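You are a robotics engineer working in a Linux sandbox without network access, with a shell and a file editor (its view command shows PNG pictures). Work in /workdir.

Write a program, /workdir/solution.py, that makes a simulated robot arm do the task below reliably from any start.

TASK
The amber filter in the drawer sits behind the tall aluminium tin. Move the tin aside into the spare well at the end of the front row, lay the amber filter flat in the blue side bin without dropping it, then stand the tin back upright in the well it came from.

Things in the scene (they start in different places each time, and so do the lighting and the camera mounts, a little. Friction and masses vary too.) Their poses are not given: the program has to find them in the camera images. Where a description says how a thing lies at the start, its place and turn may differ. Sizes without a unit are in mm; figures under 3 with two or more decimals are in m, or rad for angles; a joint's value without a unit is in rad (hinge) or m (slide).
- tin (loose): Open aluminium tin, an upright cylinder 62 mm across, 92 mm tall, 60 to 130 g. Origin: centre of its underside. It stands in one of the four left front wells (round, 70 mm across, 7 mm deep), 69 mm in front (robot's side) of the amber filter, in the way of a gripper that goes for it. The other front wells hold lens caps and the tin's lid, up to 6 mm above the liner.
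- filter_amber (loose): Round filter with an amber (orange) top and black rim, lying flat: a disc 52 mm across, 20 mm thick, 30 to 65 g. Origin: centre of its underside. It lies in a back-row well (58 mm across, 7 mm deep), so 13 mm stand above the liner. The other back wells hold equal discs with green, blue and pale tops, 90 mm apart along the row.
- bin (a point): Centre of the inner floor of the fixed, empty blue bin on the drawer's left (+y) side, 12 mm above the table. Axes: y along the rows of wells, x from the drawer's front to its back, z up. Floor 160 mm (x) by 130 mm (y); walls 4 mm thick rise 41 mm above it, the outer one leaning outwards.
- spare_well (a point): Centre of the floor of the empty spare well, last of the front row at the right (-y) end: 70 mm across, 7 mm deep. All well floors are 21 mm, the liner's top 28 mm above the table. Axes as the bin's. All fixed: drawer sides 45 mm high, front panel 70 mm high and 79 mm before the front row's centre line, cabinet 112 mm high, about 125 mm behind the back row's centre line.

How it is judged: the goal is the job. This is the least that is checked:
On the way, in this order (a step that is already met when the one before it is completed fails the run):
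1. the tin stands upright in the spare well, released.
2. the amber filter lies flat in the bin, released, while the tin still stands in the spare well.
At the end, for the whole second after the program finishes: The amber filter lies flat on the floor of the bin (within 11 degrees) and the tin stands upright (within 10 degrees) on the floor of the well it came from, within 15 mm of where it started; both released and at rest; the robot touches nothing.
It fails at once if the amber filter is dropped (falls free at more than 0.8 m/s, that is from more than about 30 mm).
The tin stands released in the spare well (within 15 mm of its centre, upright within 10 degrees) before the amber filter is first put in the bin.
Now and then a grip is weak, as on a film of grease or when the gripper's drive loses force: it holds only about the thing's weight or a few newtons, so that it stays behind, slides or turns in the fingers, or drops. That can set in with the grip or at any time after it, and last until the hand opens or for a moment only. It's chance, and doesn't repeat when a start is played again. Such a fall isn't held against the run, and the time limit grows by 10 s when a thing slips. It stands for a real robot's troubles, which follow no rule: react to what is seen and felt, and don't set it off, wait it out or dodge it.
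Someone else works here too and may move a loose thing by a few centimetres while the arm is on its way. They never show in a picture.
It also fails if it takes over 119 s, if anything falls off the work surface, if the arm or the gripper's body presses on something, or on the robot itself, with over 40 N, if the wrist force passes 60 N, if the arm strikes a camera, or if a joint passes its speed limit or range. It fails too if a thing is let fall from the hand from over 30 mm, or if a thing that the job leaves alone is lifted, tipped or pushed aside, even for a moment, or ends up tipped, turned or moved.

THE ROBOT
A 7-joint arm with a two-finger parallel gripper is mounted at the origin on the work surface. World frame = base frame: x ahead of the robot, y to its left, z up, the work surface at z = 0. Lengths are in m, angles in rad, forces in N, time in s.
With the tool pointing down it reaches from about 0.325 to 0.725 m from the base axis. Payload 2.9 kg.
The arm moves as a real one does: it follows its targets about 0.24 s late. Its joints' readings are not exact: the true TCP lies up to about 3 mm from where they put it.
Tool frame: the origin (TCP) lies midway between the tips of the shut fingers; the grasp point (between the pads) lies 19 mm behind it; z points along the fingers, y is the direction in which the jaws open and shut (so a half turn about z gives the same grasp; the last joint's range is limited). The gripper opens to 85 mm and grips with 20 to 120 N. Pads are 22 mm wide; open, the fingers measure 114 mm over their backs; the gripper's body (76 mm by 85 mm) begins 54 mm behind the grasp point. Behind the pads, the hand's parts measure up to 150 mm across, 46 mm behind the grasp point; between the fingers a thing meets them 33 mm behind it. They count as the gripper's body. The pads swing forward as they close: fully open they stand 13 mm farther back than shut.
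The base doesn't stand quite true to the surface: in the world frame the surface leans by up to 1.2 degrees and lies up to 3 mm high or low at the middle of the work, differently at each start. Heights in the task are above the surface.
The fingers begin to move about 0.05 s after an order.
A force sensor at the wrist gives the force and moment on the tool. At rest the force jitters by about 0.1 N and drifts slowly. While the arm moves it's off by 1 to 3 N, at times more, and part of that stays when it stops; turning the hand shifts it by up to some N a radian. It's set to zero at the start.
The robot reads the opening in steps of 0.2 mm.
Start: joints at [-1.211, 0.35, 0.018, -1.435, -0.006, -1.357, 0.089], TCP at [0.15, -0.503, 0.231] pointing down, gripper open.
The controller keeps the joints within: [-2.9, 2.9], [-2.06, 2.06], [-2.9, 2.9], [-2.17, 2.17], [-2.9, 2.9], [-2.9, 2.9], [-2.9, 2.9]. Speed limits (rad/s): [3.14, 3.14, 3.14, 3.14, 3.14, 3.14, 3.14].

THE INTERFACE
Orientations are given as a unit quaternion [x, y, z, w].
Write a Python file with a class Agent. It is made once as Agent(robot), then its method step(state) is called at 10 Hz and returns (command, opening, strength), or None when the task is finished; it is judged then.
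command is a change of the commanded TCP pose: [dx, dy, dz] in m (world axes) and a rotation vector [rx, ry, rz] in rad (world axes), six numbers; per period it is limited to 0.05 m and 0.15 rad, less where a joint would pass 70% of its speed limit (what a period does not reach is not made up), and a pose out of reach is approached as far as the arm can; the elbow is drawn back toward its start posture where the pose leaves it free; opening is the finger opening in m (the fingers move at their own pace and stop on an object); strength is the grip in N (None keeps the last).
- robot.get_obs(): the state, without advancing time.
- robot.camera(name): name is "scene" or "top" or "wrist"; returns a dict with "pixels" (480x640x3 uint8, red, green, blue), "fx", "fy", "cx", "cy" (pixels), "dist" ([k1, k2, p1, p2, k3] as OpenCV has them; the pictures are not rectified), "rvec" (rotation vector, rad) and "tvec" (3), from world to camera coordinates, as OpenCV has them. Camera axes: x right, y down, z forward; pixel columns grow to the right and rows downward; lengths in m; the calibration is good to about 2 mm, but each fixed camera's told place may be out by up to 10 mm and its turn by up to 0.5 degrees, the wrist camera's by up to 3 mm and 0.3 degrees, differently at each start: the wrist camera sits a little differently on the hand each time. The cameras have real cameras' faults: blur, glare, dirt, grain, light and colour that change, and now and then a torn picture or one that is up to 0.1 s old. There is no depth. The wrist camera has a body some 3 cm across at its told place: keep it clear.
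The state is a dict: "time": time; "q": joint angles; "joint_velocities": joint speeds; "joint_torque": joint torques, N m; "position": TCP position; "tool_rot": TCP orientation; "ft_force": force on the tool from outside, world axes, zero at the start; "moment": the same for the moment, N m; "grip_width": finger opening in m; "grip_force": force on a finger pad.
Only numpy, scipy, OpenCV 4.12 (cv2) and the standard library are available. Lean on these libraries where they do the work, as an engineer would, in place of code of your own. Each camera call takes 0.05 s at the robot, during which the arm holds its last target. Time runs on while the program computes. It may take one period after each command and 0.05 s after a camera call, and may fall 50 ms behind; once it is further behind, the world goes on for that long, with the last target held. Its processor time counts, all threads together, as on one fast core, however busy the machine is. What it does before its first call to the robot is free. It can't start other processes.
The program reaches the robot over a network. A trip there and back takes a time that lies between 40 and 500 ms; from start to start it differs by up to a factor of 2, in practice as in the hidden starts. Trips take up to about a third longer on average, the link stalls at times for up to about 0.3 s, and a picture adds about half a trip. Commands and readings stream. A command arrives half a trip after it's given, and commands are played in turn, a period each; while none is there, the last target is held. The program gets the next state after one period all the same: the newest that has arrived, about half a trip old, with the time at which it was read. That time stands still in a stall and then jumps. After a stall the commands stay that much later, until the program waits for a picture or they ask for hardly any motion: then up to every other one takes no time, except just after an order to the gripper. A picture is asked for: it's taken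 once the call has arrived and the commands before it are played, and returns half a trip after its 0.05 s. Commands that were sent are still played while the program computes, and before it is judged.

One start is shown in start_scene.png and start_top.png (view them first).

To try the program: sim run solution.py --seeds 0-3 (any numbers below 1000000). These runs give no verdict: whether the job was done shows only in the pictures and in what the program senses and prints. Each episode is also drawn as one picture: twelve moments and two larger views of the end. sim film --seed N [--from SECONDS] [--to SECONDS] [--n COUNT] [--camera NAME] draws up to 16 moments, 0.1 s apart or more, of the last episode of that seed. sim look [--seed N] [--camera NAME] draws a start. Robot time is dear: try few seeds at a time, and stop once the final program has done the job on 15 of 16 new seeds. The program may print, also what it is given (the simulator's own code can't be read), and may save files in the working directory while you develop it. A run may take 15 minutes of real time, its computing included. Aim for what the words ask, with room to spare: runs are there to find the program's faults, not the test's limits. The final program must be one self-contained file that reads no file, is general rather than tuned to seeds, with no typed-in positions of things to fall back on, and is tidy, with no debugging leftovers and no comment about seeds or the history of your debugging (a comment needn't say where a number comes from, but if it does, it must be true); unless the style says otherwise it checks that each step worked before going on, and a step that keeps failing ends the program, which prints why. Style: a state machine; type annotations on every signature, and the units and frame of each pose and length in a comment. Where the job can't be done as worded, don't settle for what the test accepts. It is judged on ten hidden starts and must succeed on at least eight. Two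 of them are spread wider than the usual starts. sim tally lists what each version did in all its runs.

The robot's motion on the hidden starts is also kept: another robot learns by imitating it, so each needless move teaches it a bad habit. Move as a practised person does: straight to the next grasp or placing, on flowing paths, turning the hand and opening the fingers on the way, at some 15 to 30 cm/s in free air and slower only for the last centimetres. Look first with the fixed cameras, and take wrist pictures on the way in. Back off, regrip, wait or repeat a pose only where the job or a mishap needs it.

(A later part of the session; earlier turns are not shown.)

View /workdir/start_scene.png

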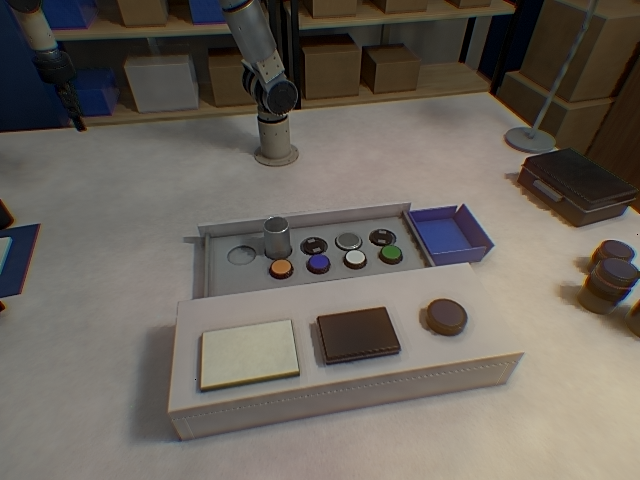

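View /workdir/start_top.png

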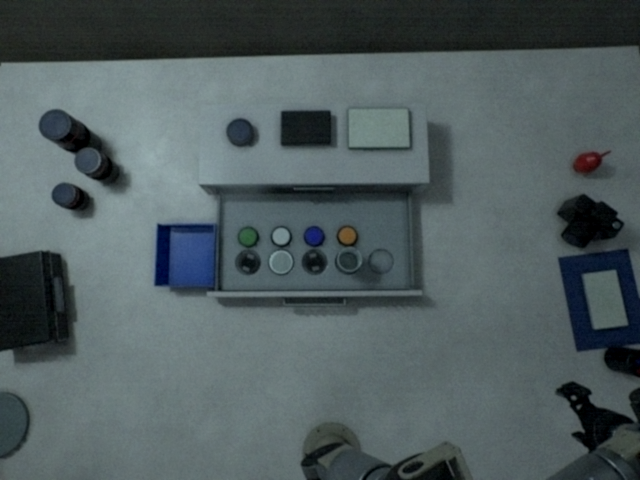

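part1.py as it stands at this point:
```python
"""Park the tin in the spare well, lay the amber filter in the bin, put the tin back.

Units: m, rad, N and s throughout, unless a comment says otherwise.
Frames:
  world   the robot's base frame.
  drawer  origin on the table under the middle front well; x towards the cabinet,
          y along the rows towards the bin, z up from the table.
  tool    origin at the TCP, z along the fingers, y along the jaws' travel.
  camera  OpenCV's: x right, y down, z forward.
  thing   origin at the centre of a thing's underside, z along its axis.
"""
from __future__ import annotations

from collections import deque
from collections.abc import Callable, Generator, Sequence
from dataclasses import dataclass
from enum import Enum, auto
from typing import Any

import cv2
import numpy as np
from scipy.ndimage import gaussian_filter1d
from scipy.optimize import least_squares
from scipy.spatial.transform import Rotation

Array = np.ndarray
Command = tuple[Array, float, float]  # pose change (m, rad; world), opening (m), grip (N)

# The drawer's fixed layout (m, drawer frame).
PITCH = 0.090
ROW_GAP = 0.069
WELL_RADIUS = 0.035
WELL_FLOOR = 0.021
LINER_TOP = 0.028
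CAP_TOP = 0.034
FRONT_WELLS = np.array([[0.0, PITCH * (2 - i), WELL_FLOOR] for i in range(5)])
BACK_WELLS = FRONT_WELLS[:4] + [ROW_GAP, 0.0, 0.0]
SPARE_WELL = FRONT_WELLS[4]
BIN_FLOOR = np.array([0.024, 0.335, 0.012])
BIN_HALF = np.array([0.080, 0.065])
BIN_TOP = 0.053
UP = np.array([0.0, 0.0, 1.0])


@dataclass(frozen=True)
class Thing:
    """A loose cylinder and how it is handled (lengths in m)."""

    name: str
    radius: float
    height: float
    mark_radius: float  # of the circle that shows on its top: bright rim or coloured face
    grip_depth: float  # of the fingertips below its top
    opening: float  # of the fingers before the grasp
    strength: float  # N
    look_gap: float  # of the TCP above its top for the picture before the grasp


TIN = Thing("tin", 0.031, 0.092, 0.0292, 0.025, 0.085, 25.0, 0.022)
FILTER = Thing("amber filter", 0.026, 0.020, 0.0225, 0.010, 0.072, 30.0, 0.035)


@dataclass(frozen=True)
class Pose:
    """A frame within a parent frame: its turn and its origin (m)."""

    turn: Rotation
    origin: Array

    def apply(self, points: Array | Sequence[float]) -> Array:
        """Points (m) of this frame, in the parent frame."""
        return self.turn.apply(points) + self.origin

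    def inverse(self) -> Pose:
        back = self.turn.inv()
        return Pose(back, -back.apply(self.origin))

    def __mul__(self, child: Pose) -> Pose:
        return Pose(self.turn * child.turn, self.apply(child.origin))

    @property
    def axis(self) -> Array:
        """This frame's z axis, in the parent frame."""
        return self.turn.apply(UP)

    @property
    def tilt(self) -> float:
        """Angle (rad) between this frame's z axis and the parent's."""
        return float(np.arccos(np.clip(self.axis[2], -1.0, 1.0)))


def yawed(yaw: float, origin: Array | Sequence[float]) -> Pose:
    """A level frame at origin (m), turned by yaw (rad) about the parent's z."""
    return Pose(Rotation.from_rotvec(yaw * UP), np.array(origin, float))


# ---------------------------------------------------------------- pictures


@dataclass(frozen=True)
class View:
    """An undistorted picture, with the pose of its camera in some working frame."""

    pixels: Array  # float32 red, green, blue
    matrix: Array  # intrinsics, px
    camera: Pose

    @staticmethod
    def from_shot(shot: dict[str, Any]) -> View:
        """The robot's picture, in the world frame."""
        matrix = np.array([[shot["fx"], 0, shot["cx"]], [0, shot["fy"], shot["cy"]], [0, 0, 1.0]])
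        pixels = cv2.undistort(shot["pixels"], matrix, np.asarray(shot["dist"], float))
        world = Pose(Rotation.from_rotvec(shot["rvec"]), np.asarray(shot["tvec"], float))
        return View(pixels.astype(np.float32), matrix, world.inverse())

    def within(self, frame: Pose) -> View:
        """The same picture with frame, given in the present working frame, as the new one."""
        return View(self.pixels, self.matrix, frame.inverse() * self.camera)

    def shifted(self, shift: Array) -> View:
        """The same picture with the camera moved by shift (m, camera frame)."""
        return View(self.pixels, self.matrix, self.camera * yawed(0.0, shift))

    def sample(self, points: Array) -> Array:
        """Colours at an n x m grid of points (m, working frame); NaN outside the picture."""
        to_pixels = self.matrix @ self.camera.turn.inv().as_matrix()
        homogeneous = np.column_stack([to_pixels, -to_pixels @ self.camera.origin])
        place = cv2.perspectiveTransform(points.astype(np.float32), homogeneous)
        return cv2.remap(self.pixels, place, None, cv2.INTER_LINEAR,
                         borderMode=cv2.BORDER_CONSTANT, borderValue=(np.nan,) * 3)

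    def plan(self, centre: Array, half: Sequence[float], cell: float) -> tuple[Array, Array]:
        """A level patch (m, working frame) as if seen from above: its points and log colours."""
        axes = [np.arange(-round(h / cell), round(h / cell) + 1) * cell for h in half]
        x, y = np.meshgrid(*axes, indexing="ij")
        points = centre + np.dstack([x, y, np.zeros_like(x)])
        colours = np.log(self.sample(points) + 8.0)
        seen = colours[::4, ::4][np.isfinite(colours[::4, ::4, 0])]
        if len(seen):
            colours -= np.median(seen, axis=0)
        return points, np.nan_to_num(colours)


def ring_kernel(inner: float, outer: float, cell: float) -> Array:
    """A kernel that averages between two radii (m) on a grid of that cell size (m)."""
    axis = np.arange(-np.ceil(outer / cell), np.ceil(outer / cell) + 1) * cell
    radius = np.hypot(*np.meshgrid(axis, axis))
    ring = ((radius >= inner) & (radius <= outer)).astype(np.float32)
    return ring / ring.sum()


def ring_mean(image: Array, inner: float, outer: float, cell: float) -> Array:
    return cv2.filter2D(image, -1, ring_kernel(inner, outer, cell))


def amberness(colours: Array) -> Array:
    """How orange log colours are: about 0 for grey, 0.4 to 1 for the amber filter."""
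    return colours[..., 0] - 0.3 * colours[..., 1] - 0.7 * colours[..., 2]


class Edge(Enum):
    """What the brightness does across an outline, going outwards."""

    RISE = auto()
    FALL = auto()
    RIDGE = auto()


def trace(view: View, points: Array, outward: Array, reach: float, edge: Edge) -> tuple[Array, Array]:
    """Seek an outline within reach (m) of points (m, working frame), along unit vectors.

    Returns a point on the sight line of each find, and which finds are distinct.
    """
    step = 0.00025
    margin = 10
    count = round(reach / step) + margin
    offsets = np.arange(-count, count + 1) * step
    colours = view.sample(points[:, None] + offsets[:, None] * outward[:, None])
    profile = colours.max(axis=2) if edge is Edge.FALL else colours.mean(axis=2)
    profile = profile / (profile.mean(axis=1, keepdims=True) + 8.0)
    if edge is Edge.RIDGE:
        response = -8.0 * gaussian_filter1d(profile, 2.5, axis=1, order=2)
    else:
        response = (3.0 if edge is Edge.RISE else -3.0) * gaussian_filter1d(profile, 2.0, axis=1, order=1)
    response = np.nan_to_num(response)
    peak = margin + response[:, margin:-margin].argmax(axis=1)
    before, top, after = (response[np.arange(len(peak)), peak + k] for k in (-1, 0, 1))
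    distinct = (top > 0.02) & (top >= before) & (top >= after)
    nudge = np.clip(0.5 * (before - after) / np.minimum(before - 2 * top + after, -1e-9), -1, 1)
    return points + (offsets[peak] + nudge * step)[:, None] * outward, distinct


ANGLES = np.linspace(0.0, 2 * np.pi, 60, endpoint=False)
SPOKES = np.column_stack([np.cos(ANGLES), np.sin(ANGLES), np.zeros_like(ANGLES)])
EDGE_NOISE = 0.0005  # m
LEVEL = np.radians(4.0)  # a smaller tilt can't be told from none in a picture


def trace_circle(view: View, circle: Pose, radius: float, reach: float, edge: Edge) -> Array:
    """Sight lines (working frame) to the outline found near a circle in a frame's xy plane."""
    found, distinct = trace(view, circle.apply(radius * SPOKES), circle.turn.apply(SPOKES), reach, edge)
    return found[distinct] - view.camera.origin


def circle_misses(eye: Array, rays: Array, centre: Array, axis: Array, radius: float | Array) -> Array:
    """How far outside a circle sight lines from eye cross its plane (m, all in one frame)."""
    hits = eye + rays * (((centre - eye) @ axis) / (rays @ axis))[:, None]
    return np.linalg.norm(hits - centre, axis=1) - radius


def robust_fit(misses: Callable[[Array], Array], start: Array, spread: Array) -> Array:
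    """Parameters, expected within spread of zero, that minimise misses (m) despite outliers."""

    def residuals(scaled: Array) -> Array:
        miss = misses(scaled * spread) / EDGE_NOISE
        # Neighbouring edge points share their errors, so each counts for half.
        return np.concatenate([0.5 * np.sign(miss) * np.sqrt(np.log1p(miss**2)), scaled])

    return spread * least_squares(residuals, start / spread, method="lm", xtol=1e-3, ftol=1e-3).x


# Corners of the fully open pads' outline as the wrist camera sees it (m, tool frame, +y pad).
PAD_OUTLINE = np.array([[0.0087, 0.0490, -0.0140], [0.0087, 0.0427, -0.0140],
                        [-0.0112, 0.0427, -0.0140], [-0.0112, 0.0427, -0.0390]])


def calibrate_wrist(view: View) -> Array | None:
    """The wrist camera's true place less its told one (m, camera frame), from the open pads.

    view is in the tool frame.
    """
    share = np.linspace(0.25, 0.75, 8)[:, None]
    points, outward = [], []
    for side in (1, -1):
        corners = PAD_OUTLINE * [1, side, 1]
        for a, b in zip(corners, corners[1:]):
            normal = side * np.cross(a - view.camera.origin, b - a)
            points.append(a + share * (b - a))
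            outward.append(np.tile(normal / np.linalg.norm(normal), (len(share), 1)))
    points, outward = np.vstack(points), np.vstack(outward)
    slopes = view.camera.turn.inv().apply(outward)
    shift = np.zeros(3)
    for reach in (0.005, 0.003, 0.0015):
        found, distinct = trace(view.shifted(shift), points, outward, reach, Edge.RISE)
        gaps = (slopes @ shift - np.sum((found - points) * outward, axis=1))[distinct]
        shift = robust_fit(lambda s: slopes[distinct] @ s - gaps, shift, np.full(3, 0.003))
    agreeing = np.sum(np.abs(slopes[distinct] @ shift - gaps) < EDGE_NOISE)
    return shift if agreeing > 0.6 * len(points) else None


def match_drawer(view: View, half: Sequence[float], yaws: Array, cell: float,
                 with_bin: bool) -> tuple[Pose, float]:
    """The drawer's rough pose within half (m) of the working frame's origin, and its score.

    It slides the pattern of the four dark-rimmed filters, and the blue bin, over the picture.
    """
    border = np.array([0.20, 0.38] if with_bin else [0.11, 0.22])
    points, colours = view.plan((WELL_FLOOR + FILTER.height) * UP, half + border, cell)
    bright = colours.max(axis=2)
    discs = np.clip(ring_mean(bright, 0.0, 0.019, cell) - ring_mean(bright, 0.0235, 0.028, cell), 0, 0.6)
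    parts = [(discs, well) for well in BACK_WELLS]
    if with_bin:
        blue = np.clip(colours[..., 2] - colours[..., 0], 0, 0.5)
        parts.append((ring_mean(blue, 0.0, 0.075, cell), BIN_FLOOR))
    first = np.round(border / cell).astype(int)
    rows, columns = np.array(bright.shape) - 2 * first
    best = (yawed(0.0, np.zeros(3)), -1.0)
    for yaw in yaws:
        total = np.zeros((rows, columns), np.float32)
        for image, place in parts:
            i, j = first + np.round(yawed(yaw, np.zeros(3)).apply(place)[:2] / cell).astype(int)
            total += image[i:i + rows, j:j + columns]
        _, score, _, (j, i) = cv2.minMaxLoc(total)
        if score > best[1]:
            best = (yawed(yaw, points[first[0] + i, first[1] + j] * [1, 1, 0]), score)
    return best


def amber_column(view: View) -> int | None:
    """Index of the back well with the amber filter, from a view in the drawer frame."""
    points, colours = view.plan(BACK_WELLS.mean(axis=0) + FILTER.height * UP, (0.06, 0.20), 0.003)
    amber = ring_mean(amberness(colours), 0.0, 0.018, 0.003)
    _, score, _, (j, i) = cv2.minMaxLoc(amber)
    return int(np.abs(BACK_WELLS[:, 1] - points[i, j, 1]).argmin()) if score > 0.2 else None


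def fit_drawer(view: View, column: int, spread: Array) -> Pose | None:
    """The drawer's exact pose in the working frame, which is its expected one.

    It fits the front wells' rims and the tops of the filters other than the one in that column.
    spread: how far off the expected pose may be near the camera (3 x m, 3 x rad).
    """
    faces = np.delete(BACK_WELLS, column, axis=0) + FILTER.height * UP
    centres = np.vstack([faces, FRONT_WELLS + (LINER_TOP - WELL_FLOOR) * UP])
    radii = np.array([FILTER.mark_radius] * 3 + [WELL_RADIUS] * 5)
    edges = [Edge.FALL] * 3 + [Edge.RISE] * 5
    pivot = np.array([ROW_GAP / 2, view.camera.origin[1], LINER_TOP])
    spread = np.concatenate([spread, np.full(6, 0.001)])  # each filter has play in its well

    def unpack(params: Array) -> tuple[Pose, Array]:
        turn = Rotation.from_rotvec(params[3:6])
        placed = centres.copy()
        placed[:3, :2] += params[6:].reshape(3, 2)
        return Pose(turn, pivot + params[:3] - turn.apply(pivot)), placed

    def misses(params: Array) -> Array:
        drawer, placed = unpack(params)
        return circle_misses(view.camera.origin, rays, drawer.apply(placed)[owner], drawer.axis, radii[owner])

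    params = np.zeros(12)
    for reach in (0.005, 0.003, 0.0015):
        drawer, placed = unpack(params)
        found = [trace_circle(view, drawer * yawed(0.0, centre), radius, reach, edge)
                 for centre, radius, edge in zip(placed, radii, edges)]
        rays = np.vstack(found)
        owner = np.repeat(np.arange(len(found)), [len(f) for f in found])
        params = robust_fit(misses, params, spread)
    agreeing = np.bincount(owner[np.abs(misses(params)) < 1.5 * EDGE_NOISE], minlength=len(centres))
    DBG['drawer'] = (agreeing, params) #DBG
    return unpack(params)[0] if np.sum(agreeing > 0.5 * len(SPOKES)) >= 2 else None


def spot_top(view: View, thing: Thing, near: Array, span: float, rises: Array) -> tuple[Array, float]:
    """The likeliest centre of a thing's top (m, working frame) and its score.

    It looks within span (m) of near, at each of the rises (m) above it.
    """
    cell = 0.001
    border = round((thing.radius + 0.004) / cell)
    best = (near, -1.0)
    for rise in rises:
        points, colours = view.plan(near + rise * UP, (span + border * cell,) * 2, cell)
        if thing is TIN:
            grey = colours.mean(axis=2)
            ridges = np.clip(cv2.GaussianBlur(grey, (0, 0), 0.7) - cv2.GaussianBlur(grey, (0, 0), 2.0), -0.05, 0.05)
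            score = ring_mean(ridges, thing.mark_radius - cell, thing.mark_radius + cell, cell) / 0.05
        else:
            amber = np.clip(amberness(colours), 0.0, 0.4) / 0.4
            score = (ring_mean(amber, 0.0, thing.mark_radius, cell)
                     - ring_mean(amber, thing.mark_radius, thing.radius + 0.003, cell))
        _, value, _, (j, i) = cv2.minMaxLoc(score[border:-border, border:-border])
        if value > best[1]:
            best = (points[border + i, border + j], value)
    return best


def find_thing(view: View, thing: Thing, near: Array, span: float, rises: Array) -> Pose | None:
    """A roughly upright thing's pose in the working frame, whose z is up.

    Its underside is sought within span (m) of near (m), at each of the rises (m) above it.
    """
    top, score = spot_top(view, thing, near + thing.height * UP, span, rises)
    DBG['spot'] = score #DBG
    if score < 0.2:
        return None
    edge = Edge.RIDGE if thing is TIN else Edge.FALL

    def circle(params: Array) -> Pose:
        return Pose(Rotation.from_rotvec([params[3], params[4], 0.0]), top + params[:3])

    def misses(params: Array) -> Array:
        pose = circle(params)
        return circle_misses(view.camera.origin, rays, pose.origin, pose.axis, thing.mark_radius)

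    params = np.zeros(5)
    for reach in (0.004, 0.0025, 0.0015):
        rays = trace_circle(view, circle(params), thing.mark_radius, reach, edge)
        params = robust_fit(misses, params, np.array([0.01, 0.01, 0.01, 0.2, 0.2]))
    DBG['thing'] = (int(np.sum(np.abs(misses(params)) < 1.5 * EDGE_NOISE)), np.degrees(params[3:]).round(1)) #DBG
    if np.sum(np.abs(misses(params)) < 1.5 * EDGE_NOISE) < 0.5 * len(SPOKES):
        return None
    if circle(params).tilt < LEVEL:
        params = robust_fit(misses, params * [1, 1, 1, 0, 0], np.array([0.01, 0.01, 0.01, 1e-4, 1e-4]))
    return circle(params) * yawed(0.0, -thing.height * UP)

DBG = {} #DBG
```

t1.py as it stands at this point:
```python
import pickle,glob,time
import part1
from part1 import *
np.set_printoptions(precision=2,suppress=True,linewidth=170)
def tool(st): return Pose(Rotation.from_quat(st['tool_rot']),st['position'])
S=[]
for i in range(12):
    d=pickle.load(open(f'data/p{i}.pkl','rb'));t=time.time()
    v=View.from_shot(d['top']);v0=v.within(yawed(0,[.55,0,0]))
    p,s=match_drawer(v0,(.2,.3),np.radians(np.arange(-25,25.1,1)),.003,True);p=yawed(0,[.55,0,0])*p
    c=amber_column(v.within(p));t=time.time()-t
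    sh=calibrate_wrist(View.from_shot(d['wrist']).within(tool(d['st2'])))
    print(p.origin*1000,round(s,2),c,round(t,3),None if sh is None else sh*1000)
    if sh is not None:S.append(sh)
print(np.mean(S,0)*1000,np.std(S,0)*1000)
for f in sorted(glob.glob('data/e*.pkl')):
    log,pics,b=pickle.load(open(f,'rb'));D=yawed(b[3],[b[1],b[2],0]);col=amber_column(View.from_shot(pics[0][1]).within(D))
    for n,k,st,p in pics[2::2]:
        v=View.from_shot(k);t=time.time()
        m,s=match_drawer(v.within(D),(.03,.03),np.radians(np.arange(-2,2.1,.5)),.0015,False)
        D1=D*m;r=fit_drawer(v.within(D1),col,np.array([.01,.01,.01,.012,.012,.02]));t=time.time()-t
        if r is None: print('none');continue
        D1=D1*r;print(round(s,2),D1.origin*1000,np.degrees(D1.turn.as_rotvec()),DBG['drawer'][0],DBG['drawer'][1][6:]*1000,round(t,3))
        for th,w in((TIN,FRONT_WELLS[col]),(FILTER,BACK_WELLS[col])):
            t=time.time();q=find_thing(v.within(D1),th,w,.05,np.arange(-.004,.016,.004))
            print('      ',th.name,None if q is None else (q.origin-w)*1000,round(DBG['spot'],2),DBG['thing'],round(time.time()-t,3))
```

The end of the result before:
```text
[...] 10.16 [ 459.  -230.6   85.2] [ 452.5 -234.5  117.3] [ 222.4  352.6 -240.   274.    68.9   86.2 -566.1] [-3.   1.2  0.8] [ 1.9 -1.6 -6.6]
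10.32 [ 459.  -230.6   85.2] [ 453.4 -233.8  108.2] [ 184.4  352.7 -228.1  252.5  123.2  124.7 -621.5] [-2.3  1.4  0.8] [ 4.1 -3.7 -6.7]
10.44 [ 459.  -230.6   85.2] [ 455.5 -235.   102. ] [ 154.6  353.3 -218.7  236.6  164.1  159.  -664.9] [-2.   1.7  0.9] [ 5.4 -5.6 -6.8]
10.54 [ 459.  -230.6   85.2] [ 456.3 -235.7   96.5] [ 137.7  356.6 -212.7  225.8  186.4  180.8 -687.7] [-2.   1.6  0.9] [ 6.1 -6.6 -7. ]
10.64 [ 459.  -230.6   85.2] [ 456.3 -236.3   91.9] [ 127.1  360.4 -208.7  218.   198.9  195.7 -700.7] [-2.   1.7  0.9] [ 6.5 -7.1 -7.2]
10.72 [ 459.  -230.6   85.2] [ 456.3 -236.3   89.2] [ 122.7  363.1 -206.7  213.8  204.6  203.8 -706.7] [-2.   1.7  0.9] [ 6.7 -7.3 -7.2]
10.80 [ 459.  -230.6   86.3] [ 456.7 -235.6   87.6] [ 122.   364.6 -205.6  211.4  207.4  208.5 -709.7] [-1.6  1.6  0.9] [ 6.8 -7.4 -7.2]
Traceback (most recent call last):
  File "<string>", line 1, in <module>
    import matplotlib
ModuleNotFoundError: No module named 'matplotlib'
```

```bash
cd /workdir; python3 - <<'E'
import pickle,cv2,numpy as np
tr,pics=pickle.load(open('/workdir/data/r7550.pkl','rb'));A=[p[1]['pixels'] for p in pics[5:8]]
tr,pics=pickle.load(open('/workdir/data/r7361.pkl','rb'));A+=[pics[i][1]['pixels'] for i in (5,6,11,14,15,17)]
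cv2.imwrite('/workdir/w.png',np.vstack([np.hstack(A[i:i+3]) for i in(0,3,6)])[...,::-1])
E
```

View /workdir/w.png

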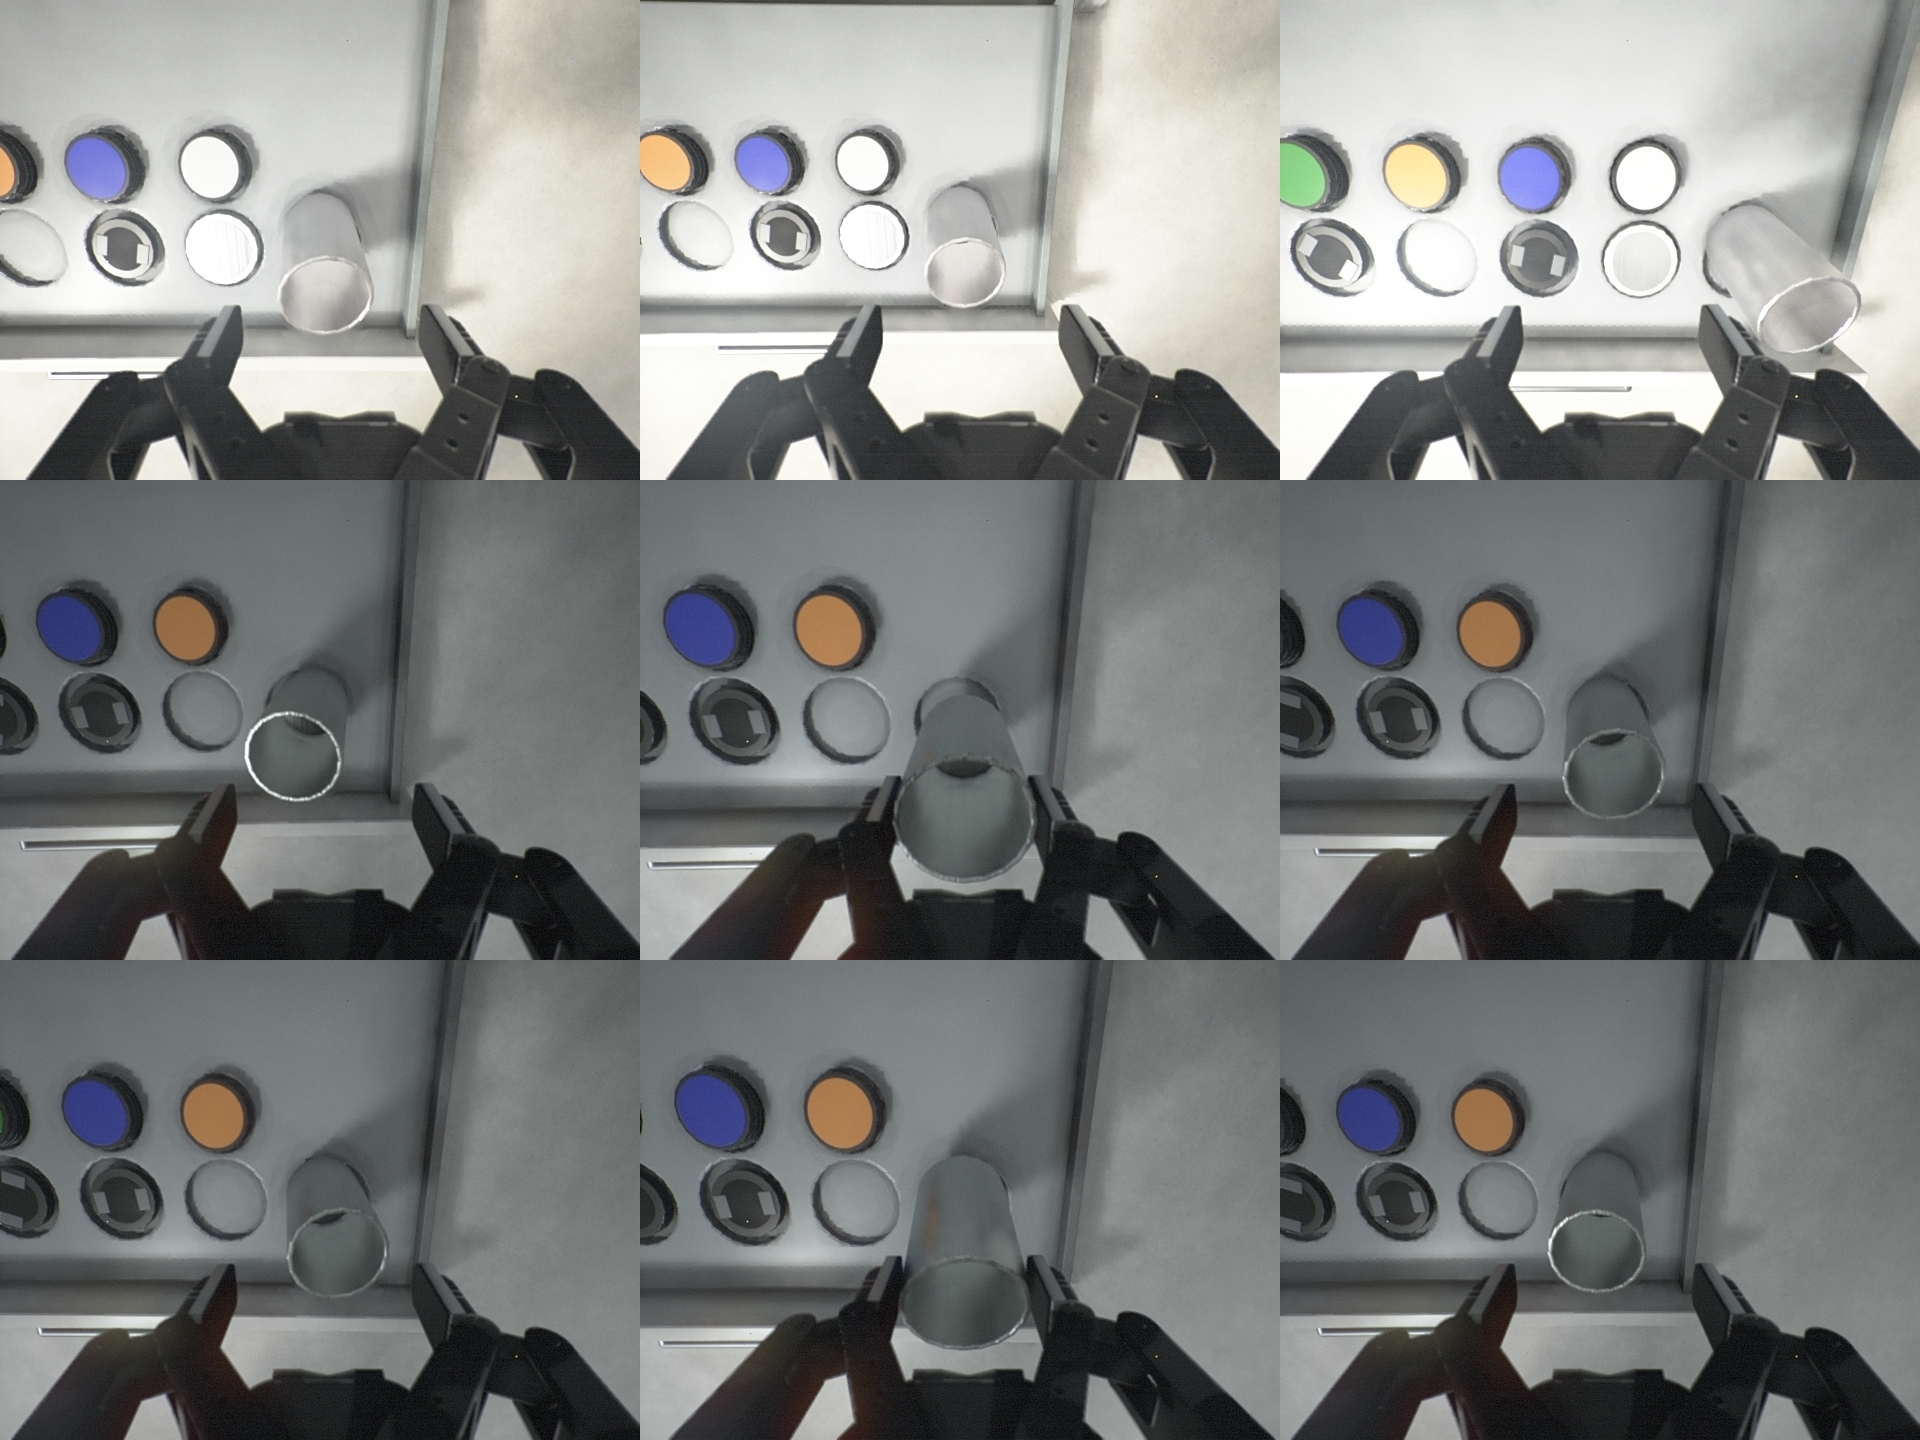

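```bash
cd /workdir; python3 - <<'E'
s=open('part1.py').read()
a=s.index('def spot_top');b=s.index('DBG = {}')
new='''def tipped(tilt: Array | Sequence[float], origin: Array) -> Pose:
    """A frame at origin (m), tilted about the parent's x and y axes (rad)."""
    return Pose(Rotation.from_rotvec([tilt[0], tilt[1], 0.0]), origin)


def fit_top(view: View, top: Pose, radius: float, edge: Edge, tilt_spread: float) -> tuple[Pose, float]:
    """A circle's exact pose (working frame) from a rough one, and the share of it that is seen.

    tilt_spread: how far off the rough tilt may be (rad).
    """

    def misses(params: Array) -> Array:
        circle = top * tipped(params[3:], params[:3])
        return circle_misses(view.camera.origin, rays, circle.origin, circle.axis, radius)

    params = np.zeros(5)
    for reach in (0.003, 0.0015):
        rays = trace_circle(view, top * tipped(params[3:], params[:3]), radius, reach, edge)
        params = robust_fit(misses, params, np.array([0.006, 0.006, 0.006, tilt_spread, tilt_spread]))
    seen = np.sum(np.abs(misses(params)) < 1.5 * EDGE_NOISE) / len(SPOKES)
    return top * tipped(params[3:], params[:3]), float(seen)


def peak(points: Array, score: Array, border: int) -> tuple[Array, float]:
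    """The best-scoring point of a grid, leaving out border cells all round, and its score."""
    _, value, _, (j, i) = cv2.minMaxLoc(score[border:-border, border:-border])
    return points[border + i, border + j], value


def find_filter(view: View, near: Array, span: float) -> Pose | None:
    """The amber filter's pose, face up within span (m) of near (m); the working frame's z is up."""
    cell, border = 0.001, 30
    points, colours = view.plan(near + FILTER.height * UP, (span + border * cell,) * 2, cell)
    amber = np.clip(amberness(colours), 0.0, 0.3) / 0.3
    centre, score = peak(points, ring_mean(amber, 0.0, FILTER.mark_radius, cell)
                         - ring_mean(amber, FILTER.mark_radius, border * cell, cell), border)
    DBG['spot'] = score #DBG
    if score < 0.3:
        return None
    top = yawed(0.0, centre)
    for _ in range(2):
        top, seen = fit_top(view, top, FILTER.mark_radius, Edge.FALL, 0.2)
    DBG['thing'] = (seen, top.turn.as_rotvec(degrees=True)[:2].round(1)) #DBG
    if top.tilt < 1.5 * LEVEL:
        top, seen = fit_top(view, yawed(0.0, top.origin), FILTER.mark_radius, Edge.FALL, 1e-4)
    return top * yawed(0.0, -FILTER.height * UP) if seen > 0.5 else None


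def spot_rim(view: View, top: Pose, span: float) -> tuple[Pose, float]:
    """The likeliest pose of the tin's rim in the plane of top, within span (m), and its score."""
    cell, border = 0.0012, 28
    points, colours = view.within(top).plan(np.zeros(3), (span + border * cell,) * 2, cell)
    grey = cv2.GaussianBlur(colours.mean(axis=2), (0, 0), 0.6)
    slope = cv2.Sobel(grey, -1, 0, 1, scale=1 / 8) + 1j * cv2.Sobel(grey, -1, 1, 0, scale=1 / 8)
    # Doubling the slope's angle makes an edge count the same whichever side is brighter.
    edges = slope**2 / (np.abs(slope) ** 2 + 0.02**2)
    ring = ring_kernel(TIN.mark_radius - 0.0025, TIN.mark_radius + 0.0025, cell)
    axis = np.arange(len(ring)) - len(ring) // 2
    angle = 2 * np.arctan2(*np.meshgrid(axis, axis))
    score = cv2.filter2D(edges.real, -1, ring * np.cos(angle)) + cv2.filter2D(edges.imag, -1, ring * np.sin(angle))
    centre, value = peak(points, score, border)
    return top * yawed(0.0, centre), value


def fit_lean(view: View, top: Pose) -> Pose:
    """The tin's rim pose (working frame), tilted so that its sides, foot and inner floor fit too."""
    local = view.within(top)
    eye = local.camera.origin
    steps = np.radians(np.arange(-7.0, 7.1, 0.5))
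    tilts = np.array([[a, b, 0.0] for a in steps for b in steps])
    bearing = np.arctan2(eye[1], eye[0])
    graze = np.arccos(min(TIN.radius / np.hypot(*eye[:2]), 1.0))

    def spokes(angles: Array) -> Array:
        return np.column_stack([np.cos(bearing + angles), np.sin(bearing + angles), 0 * angles])

    side = spokes(np.repeat([-graze, graze], 12))
    foot = spokes(np.linspace(-graze, graze, 20))
    floor = spokes(np.pi + np.linspace(-1.0, 1.0, 20))
    drops = np.concatenate([np.tile(np.linspace(0.035, TIN.height - 0.008, 12), 2),
                            np.full(20, TIN.height), np.full(20, TIN.height - FLOOR_Z)])
    radii = np.repeat([SIDE_R, SIDE_R, FLOOR_R], [24, 20, 20])
    outward = np.vstack([side, foot, floor])
    outline = radii[:, None] * outward - drops[:, None] * UP
    points = outline @ Rotation.from_rotvec(tilts).as_matrix().transpose(0, 2, 1)
    inner, outer = (np.log(local.sample(points + sign * 0.001 * outward).mean(axis=2) + 8.0) for sign in (-1, 1))
    contrast = np.nan_to_num(np.tanh((outer - inner) / 0.15))
    mouth = circle_misses(eye, points[:, -20:].reshape(-1, 3) - eye, np.zeros(3), UP, TIN.mark_radius - 0.003)
    score = (np.abs(contrast[:, :-20].reshape(len(tilts), -1, 4).mean(axis=2)).sum(axis=1) * 4
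             + np.sum(contrast[:, -20:] * (mouth.reshape(-1, 20) < 0), axis=1))
    score = score * np.exp(-0.5 * np.sum(tilts**2, axis=1) / np.radians(12.0) ** 2)
    return top * tipped(tilts[score.argmax()], np.zeros(3))

SIDE_R, FLOOR_R, FLOOR_Z = 0.0305, 0.0283, 0.003


def find_tin(view: View, near: Array, span: float, rises: Sequence[float]) -> Pose | None:
    """The pose of the tin, standing or leaning; the working frame's z is up.

    Its underside is sought within span (m) of near (m), at about one of the rises (m) above it.
    """
    tops = [near + (TIN.height + rise) * UP for rise in rises]
    spots = [spot_rim(view, yawed(0.0, top), span) for top in tops]
    if max(score for _, score in spots) < 0.5:
        leans = np.radians(9.0) * SPOKES[::10]
        spots += [spot_rim(view, tipped(lean, top), span) for top in tops for lean in leans]
    top, score = max(spots, key=lambda spot: spot[1])
    DBG['spot'] = (round(score, 2), len(spots)) #DBG
    if score < 0.2:
        return None
    top, _ = fit_top(view, top, TIN.mark_radius, Edge.BAND, 0.1)
    t0 = top.turn.as_rotvec(degrees=True)[:2].round(1) #DBG
    for _ in range(2):
        top, seen = fit_top(view, fit_lean(view, top), TIN.mark_radius, Edge.BAND, 1e-4)
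    DBG['thing'] = (round(seen, 2), t0, top.turn.as_rotvec(degrees=True)[:2].round(1)) #DBG
    return top * yawed(0.0, -TIN.height * UP) if seen > 0.4 else None


'''
s=s[:a]+new+s[b:]
s=s.replace("    RIDGE = auto()","    BAND = auto()  # changes twice, either way, as across the tin's rim")
s=s.replace("""    if edge is Edge.RIDGE:
        response = -8.0 * gaussian_filter1d(profile, 2.5, axis=1, order=2)
    else:
        response = (3.0 if edge is Edge.RISE else -3.0) * gaussian_filter1d(profile, 2.0, axis=1, order=1)
    response = np.nan_to_num(response)
    peak = margin + response[:, margin:-margin].argmax(axis=1)
    before, top, after = (response[np.arange(len(peak)), peak + k] for k in (-1, 0, 1))
    distinct = (top > 0.02)""","""    slope = np.nan_to_num(gaussian_filter1d(profile, 2.0, axis=1, order=1))
    if edge is Edge.BAND:
        response = np.sqrt(np.abs(np.roll(slope, 5, axis=1) * np.roll(slope, -5, axis=1)))
    else:
        response = slope if edge is Edge.RISE else -slope
    best = margin + response[:, margin:-margin].argmax(axis=1)
    before, top, after = (response[np.arange(len(best)), best + k] for k in (-1, 0, 1))
    distinct = (top > 0.006)""").replace("offsets[peak]","offsets[best]")
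open('part1.py','w').write(s)
E
cat > t4.py <<'E'
import pickle,glob,time,sys
import part1
from part1 import *
cv2.setNumThreads(1)
np.set_printoptions(precision=1,suppress=True,linewidth=170)
def draw(v,q):
    im=v.pixels.clip(0,255).astype('u1').copy();im=np.clip(im*(140/np.median(im)),0,255).astype('u1') if np.median(im)<140 else im
    c=(320,260)
    def pr(P):
        p=v.camera.inverse().apply(P)@v.matrix.T;return p[:,:2]/p[:,2:]
    if q is not None: c=pr(q.apply([[0,0,.06]]))[0].astype(int)
    x0=int(np.clip(c[0]-100,0,440));y0=int(np.clip(c[1]-120,0,240))
    im=cv2.resize(im[y0:y0+240,x0:x0+200],None,fx=1.6,fy=1.6,interpolation=cv2.INTER_CUBIC)
    if q is not None:
        for r,z,col in((.0292,.092,(255,0,0)),(.0305,0,(0,255,0)),(.0283,.003,(0,0,255))):
            for p in pr(q.apply(r*SPOKES[::2]+z*UP)): cv2.circle(im,tuple(np.round((p-[x0,y0]+.5)*1.6-.5).astype(int)),1,col,-1)
    return im
cases=[]
for f in sorted(glob.glob('data/e*.pkl')):
    log,pics,b=pickle.load(open(f,'rb'));D=yawed(b[3],[b[1],b[2],0]);col=amber_column(View.from_shot(pics[0][1]).within(D))
    vs=[View.from_shot(p[1]) for p in pics[2::2]]
    m,s=match_drawer(vs[1].within(D),(.03,.03),np.radians(np.arange(-2,2.1,.5)),.0015,False)
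    D=D*m;D=D*fit_drawer(vs[1].within(D),col,np.array([.01,.01,.01,.012,.012,.02]))
    cases+=[(f,v.within(D),FRONT_WELLS[col],.05,[0,.009]) for v in vs[1:3]]
for r,idx in(('r7550',[3,4,5,6,7]),('r7361',range(3,20))):
    tr,pics=pickle.load(open(f'data/{r}.pkl','rb'))
    for i in idx:
        n,k,t,rv,o,sh=pics[min(i+1,len(pics)-1)];k=pics[i][1];v=View.from_shot(k).shifted(sh).within(Pose(Rotation.from_rotvec(rv),o))
        hand=i%3==0 and(r=='r7361' or i==3)
        cases.append((r+str(i),v,SPARE_WELL+[0,0,.041*hand],.025 if hand else .05,[0,-.01,-.02] if hand else [0,.009]))
ims=[]
for n,v,w,span,rises in cases:
    t=time.time();q=find_tin(v,w,span,rises);print(len(ims),n,None if q is None else (q.origin-w)*1000,DBG['spot'],DBG['thing'],round(time.time()-t,3))
    ims.append(draw(v,q))
while len(ims)%6: ims.append(ims[0]*0)
cv2.imwrite('w.png',np.vstack([np.hstack(ims[i:i+6]) for i in range(0,len(ims),6)])[...,::-1])
E
OMP_NUM_THREADS=1 python3 t4.py
```

View /workdir/w.png

```text
0 data/e476_-54.pkl [ 1.1 -1.  -0. ] (0.7, 2) (0.98, array([0.9, 0.2]), array([-0.1,  0.2])) 0.144
1 data/e476_-54.pkl [ 2.9 -2.1  0.7] (0.74, 2) (1.0, array([0.1, 0.7]), array([-0.9, -0.3])) 0.125
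2 data/e515_8.pkl [ 0.3  0.  -0.7] (0.68, 2) (0.98, array([ 0.1, -1.9]), array([-0.4, -0.4])) 0.108
3 data/e515_8.pkl [ 1.1  0.7 -0.3] (0.62, 2) (0.97, array([ 0.2, -0.6]), array([-0.3, -0.6])) 0.108
4 data/e587_29.pkl [-0.2  0.8  0.3] (0.81, 2) (1.0, array([1.4, 0.8]), array([-0.1,  0.3])) 0.12
5 data/e587_29.pkl [-0.4  0.6  0.2] (0.81, 2) (0.98, array([0.1, 0.5]), array([-0.4,  0.5])) 0.111
6 r75503 [ 6.5  4.1 -0.6] (0.62, 3) (0.78, array([-1.6, -2.7]), array([-3.6, -3.7])) 0.13
7 r75504 [18.7  4.2  5.5] (0.56, 2) (0.82, array([  4.2, -10.5]), array([  3.2, -12.5])) 0.122
8 r75505 [18.9  4.9  4.1] (0.61, 14) (0.77, array([  3.1, -13.1]), array([  3.1, -12.6])) 0.411
9 r75506 [18.3  5.   3.5] (0.5, 2) (0.82, array([  2.8, -10.9]), array([  2.8, -12.4])) 0.089
10 r75507 [21.2  7.5  7.1] (0.53, 14) (0.8, array([  3.5, -13. ]), array([  3.9, -13. ])) 0.457
11 r73613 [ 0.2 10.9 -1.3] (0.63, 3) (0.83, array([0.2, 0.4]), array([0.2, 0.4])) 0.125
12 r73614 [ 5.4 -7.9  4.4] (0.63, 2) (0.88, array([-7.3, -6.5]), array([-7.2, -5.5])) 0.137
13 r73615 [ 4.9 -7.6  3.6] (0.82, 2) (1.0, array([-6.4, -5.5]), array([-7.4, -5.5])) 0.13
14 r73616 [-0.  -4.5  1. ] (0.67, 3) (0.83, array([-0.6, -0.6]), array([-1.1, -0.6])) 0.152
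15 r73617 [ 5.6 -8.   4.2] (0.64, 2) (0.88, array([-6.7, -6.7]), array([-7.7, -5.7])) 0.143
16 r73618 [ 6.8 -6.1  4. ] (0.78, 2) (1.0, array([-6. , -6.1]), array([-6.5, -6.6])) 0.125
17 r73619 [-2.6 -5.1  0.9] (0.69, 3) (0.9, array([-0.8, -0.3]), array([-1.3,  0.2])) 0.138
18 r736110 [5.7 4.6 3.1] (0.55, 14) (0.7, array([ 4.7, -8.1]), array([ 4.2, -6.6])) 0.546
19 r736111 [6.1 4.6 3.2] (0.59, 2) (0.92, array([ 4.6, -6.5]), array([ 4.1, -6.5])) 0.156
20 r736112 [ 1.7  6.7 -0.4] (0.65, 3) (0.87, array([-0.8, -1.6]), array([-0.8, -1.1])) 0.142
21 r736113 [7.6 6.6 4.3] (0.58, 14) (0.7, array([  7., -10.]), array([ 6., -7.])) 0.449
22 r736114 [7.9 7.1 4. ] (0.54, 2) (0.95, array([ 6.2, -6.6]), array([ 6.2, -7.1])) 0.111
23 r736115 [16.5  5.3 -6.4] (0.5, 3) (0.83, array([  1.2, -10.1]), array([  1.2, -14.6])) 0.13
24 r736116 [12.7 -2.7  5.1] (0.57, 2) (0.87, array([-2.2, -9.7]), array([ -2.7, -10.2])) 0.14
25 r736117 [12.1 -1.9  4.3] (0.69, 2) (1.0, array([-2.3, -9.5]), array([ -2.3, -10. ])) 0.117
26 r736118 [ 8.3 -2.8 -7.9] (0.57, 3) (0.93, array([-2.3, -9.3]), array([ -1.8, -10.3])) 0.128
27 r736119 [ 3.8 -2.1  2.5] (0.63, 2) (0.97, array([-3.6, -5.2]), array([-3.6, -5.7])) 0.131
```

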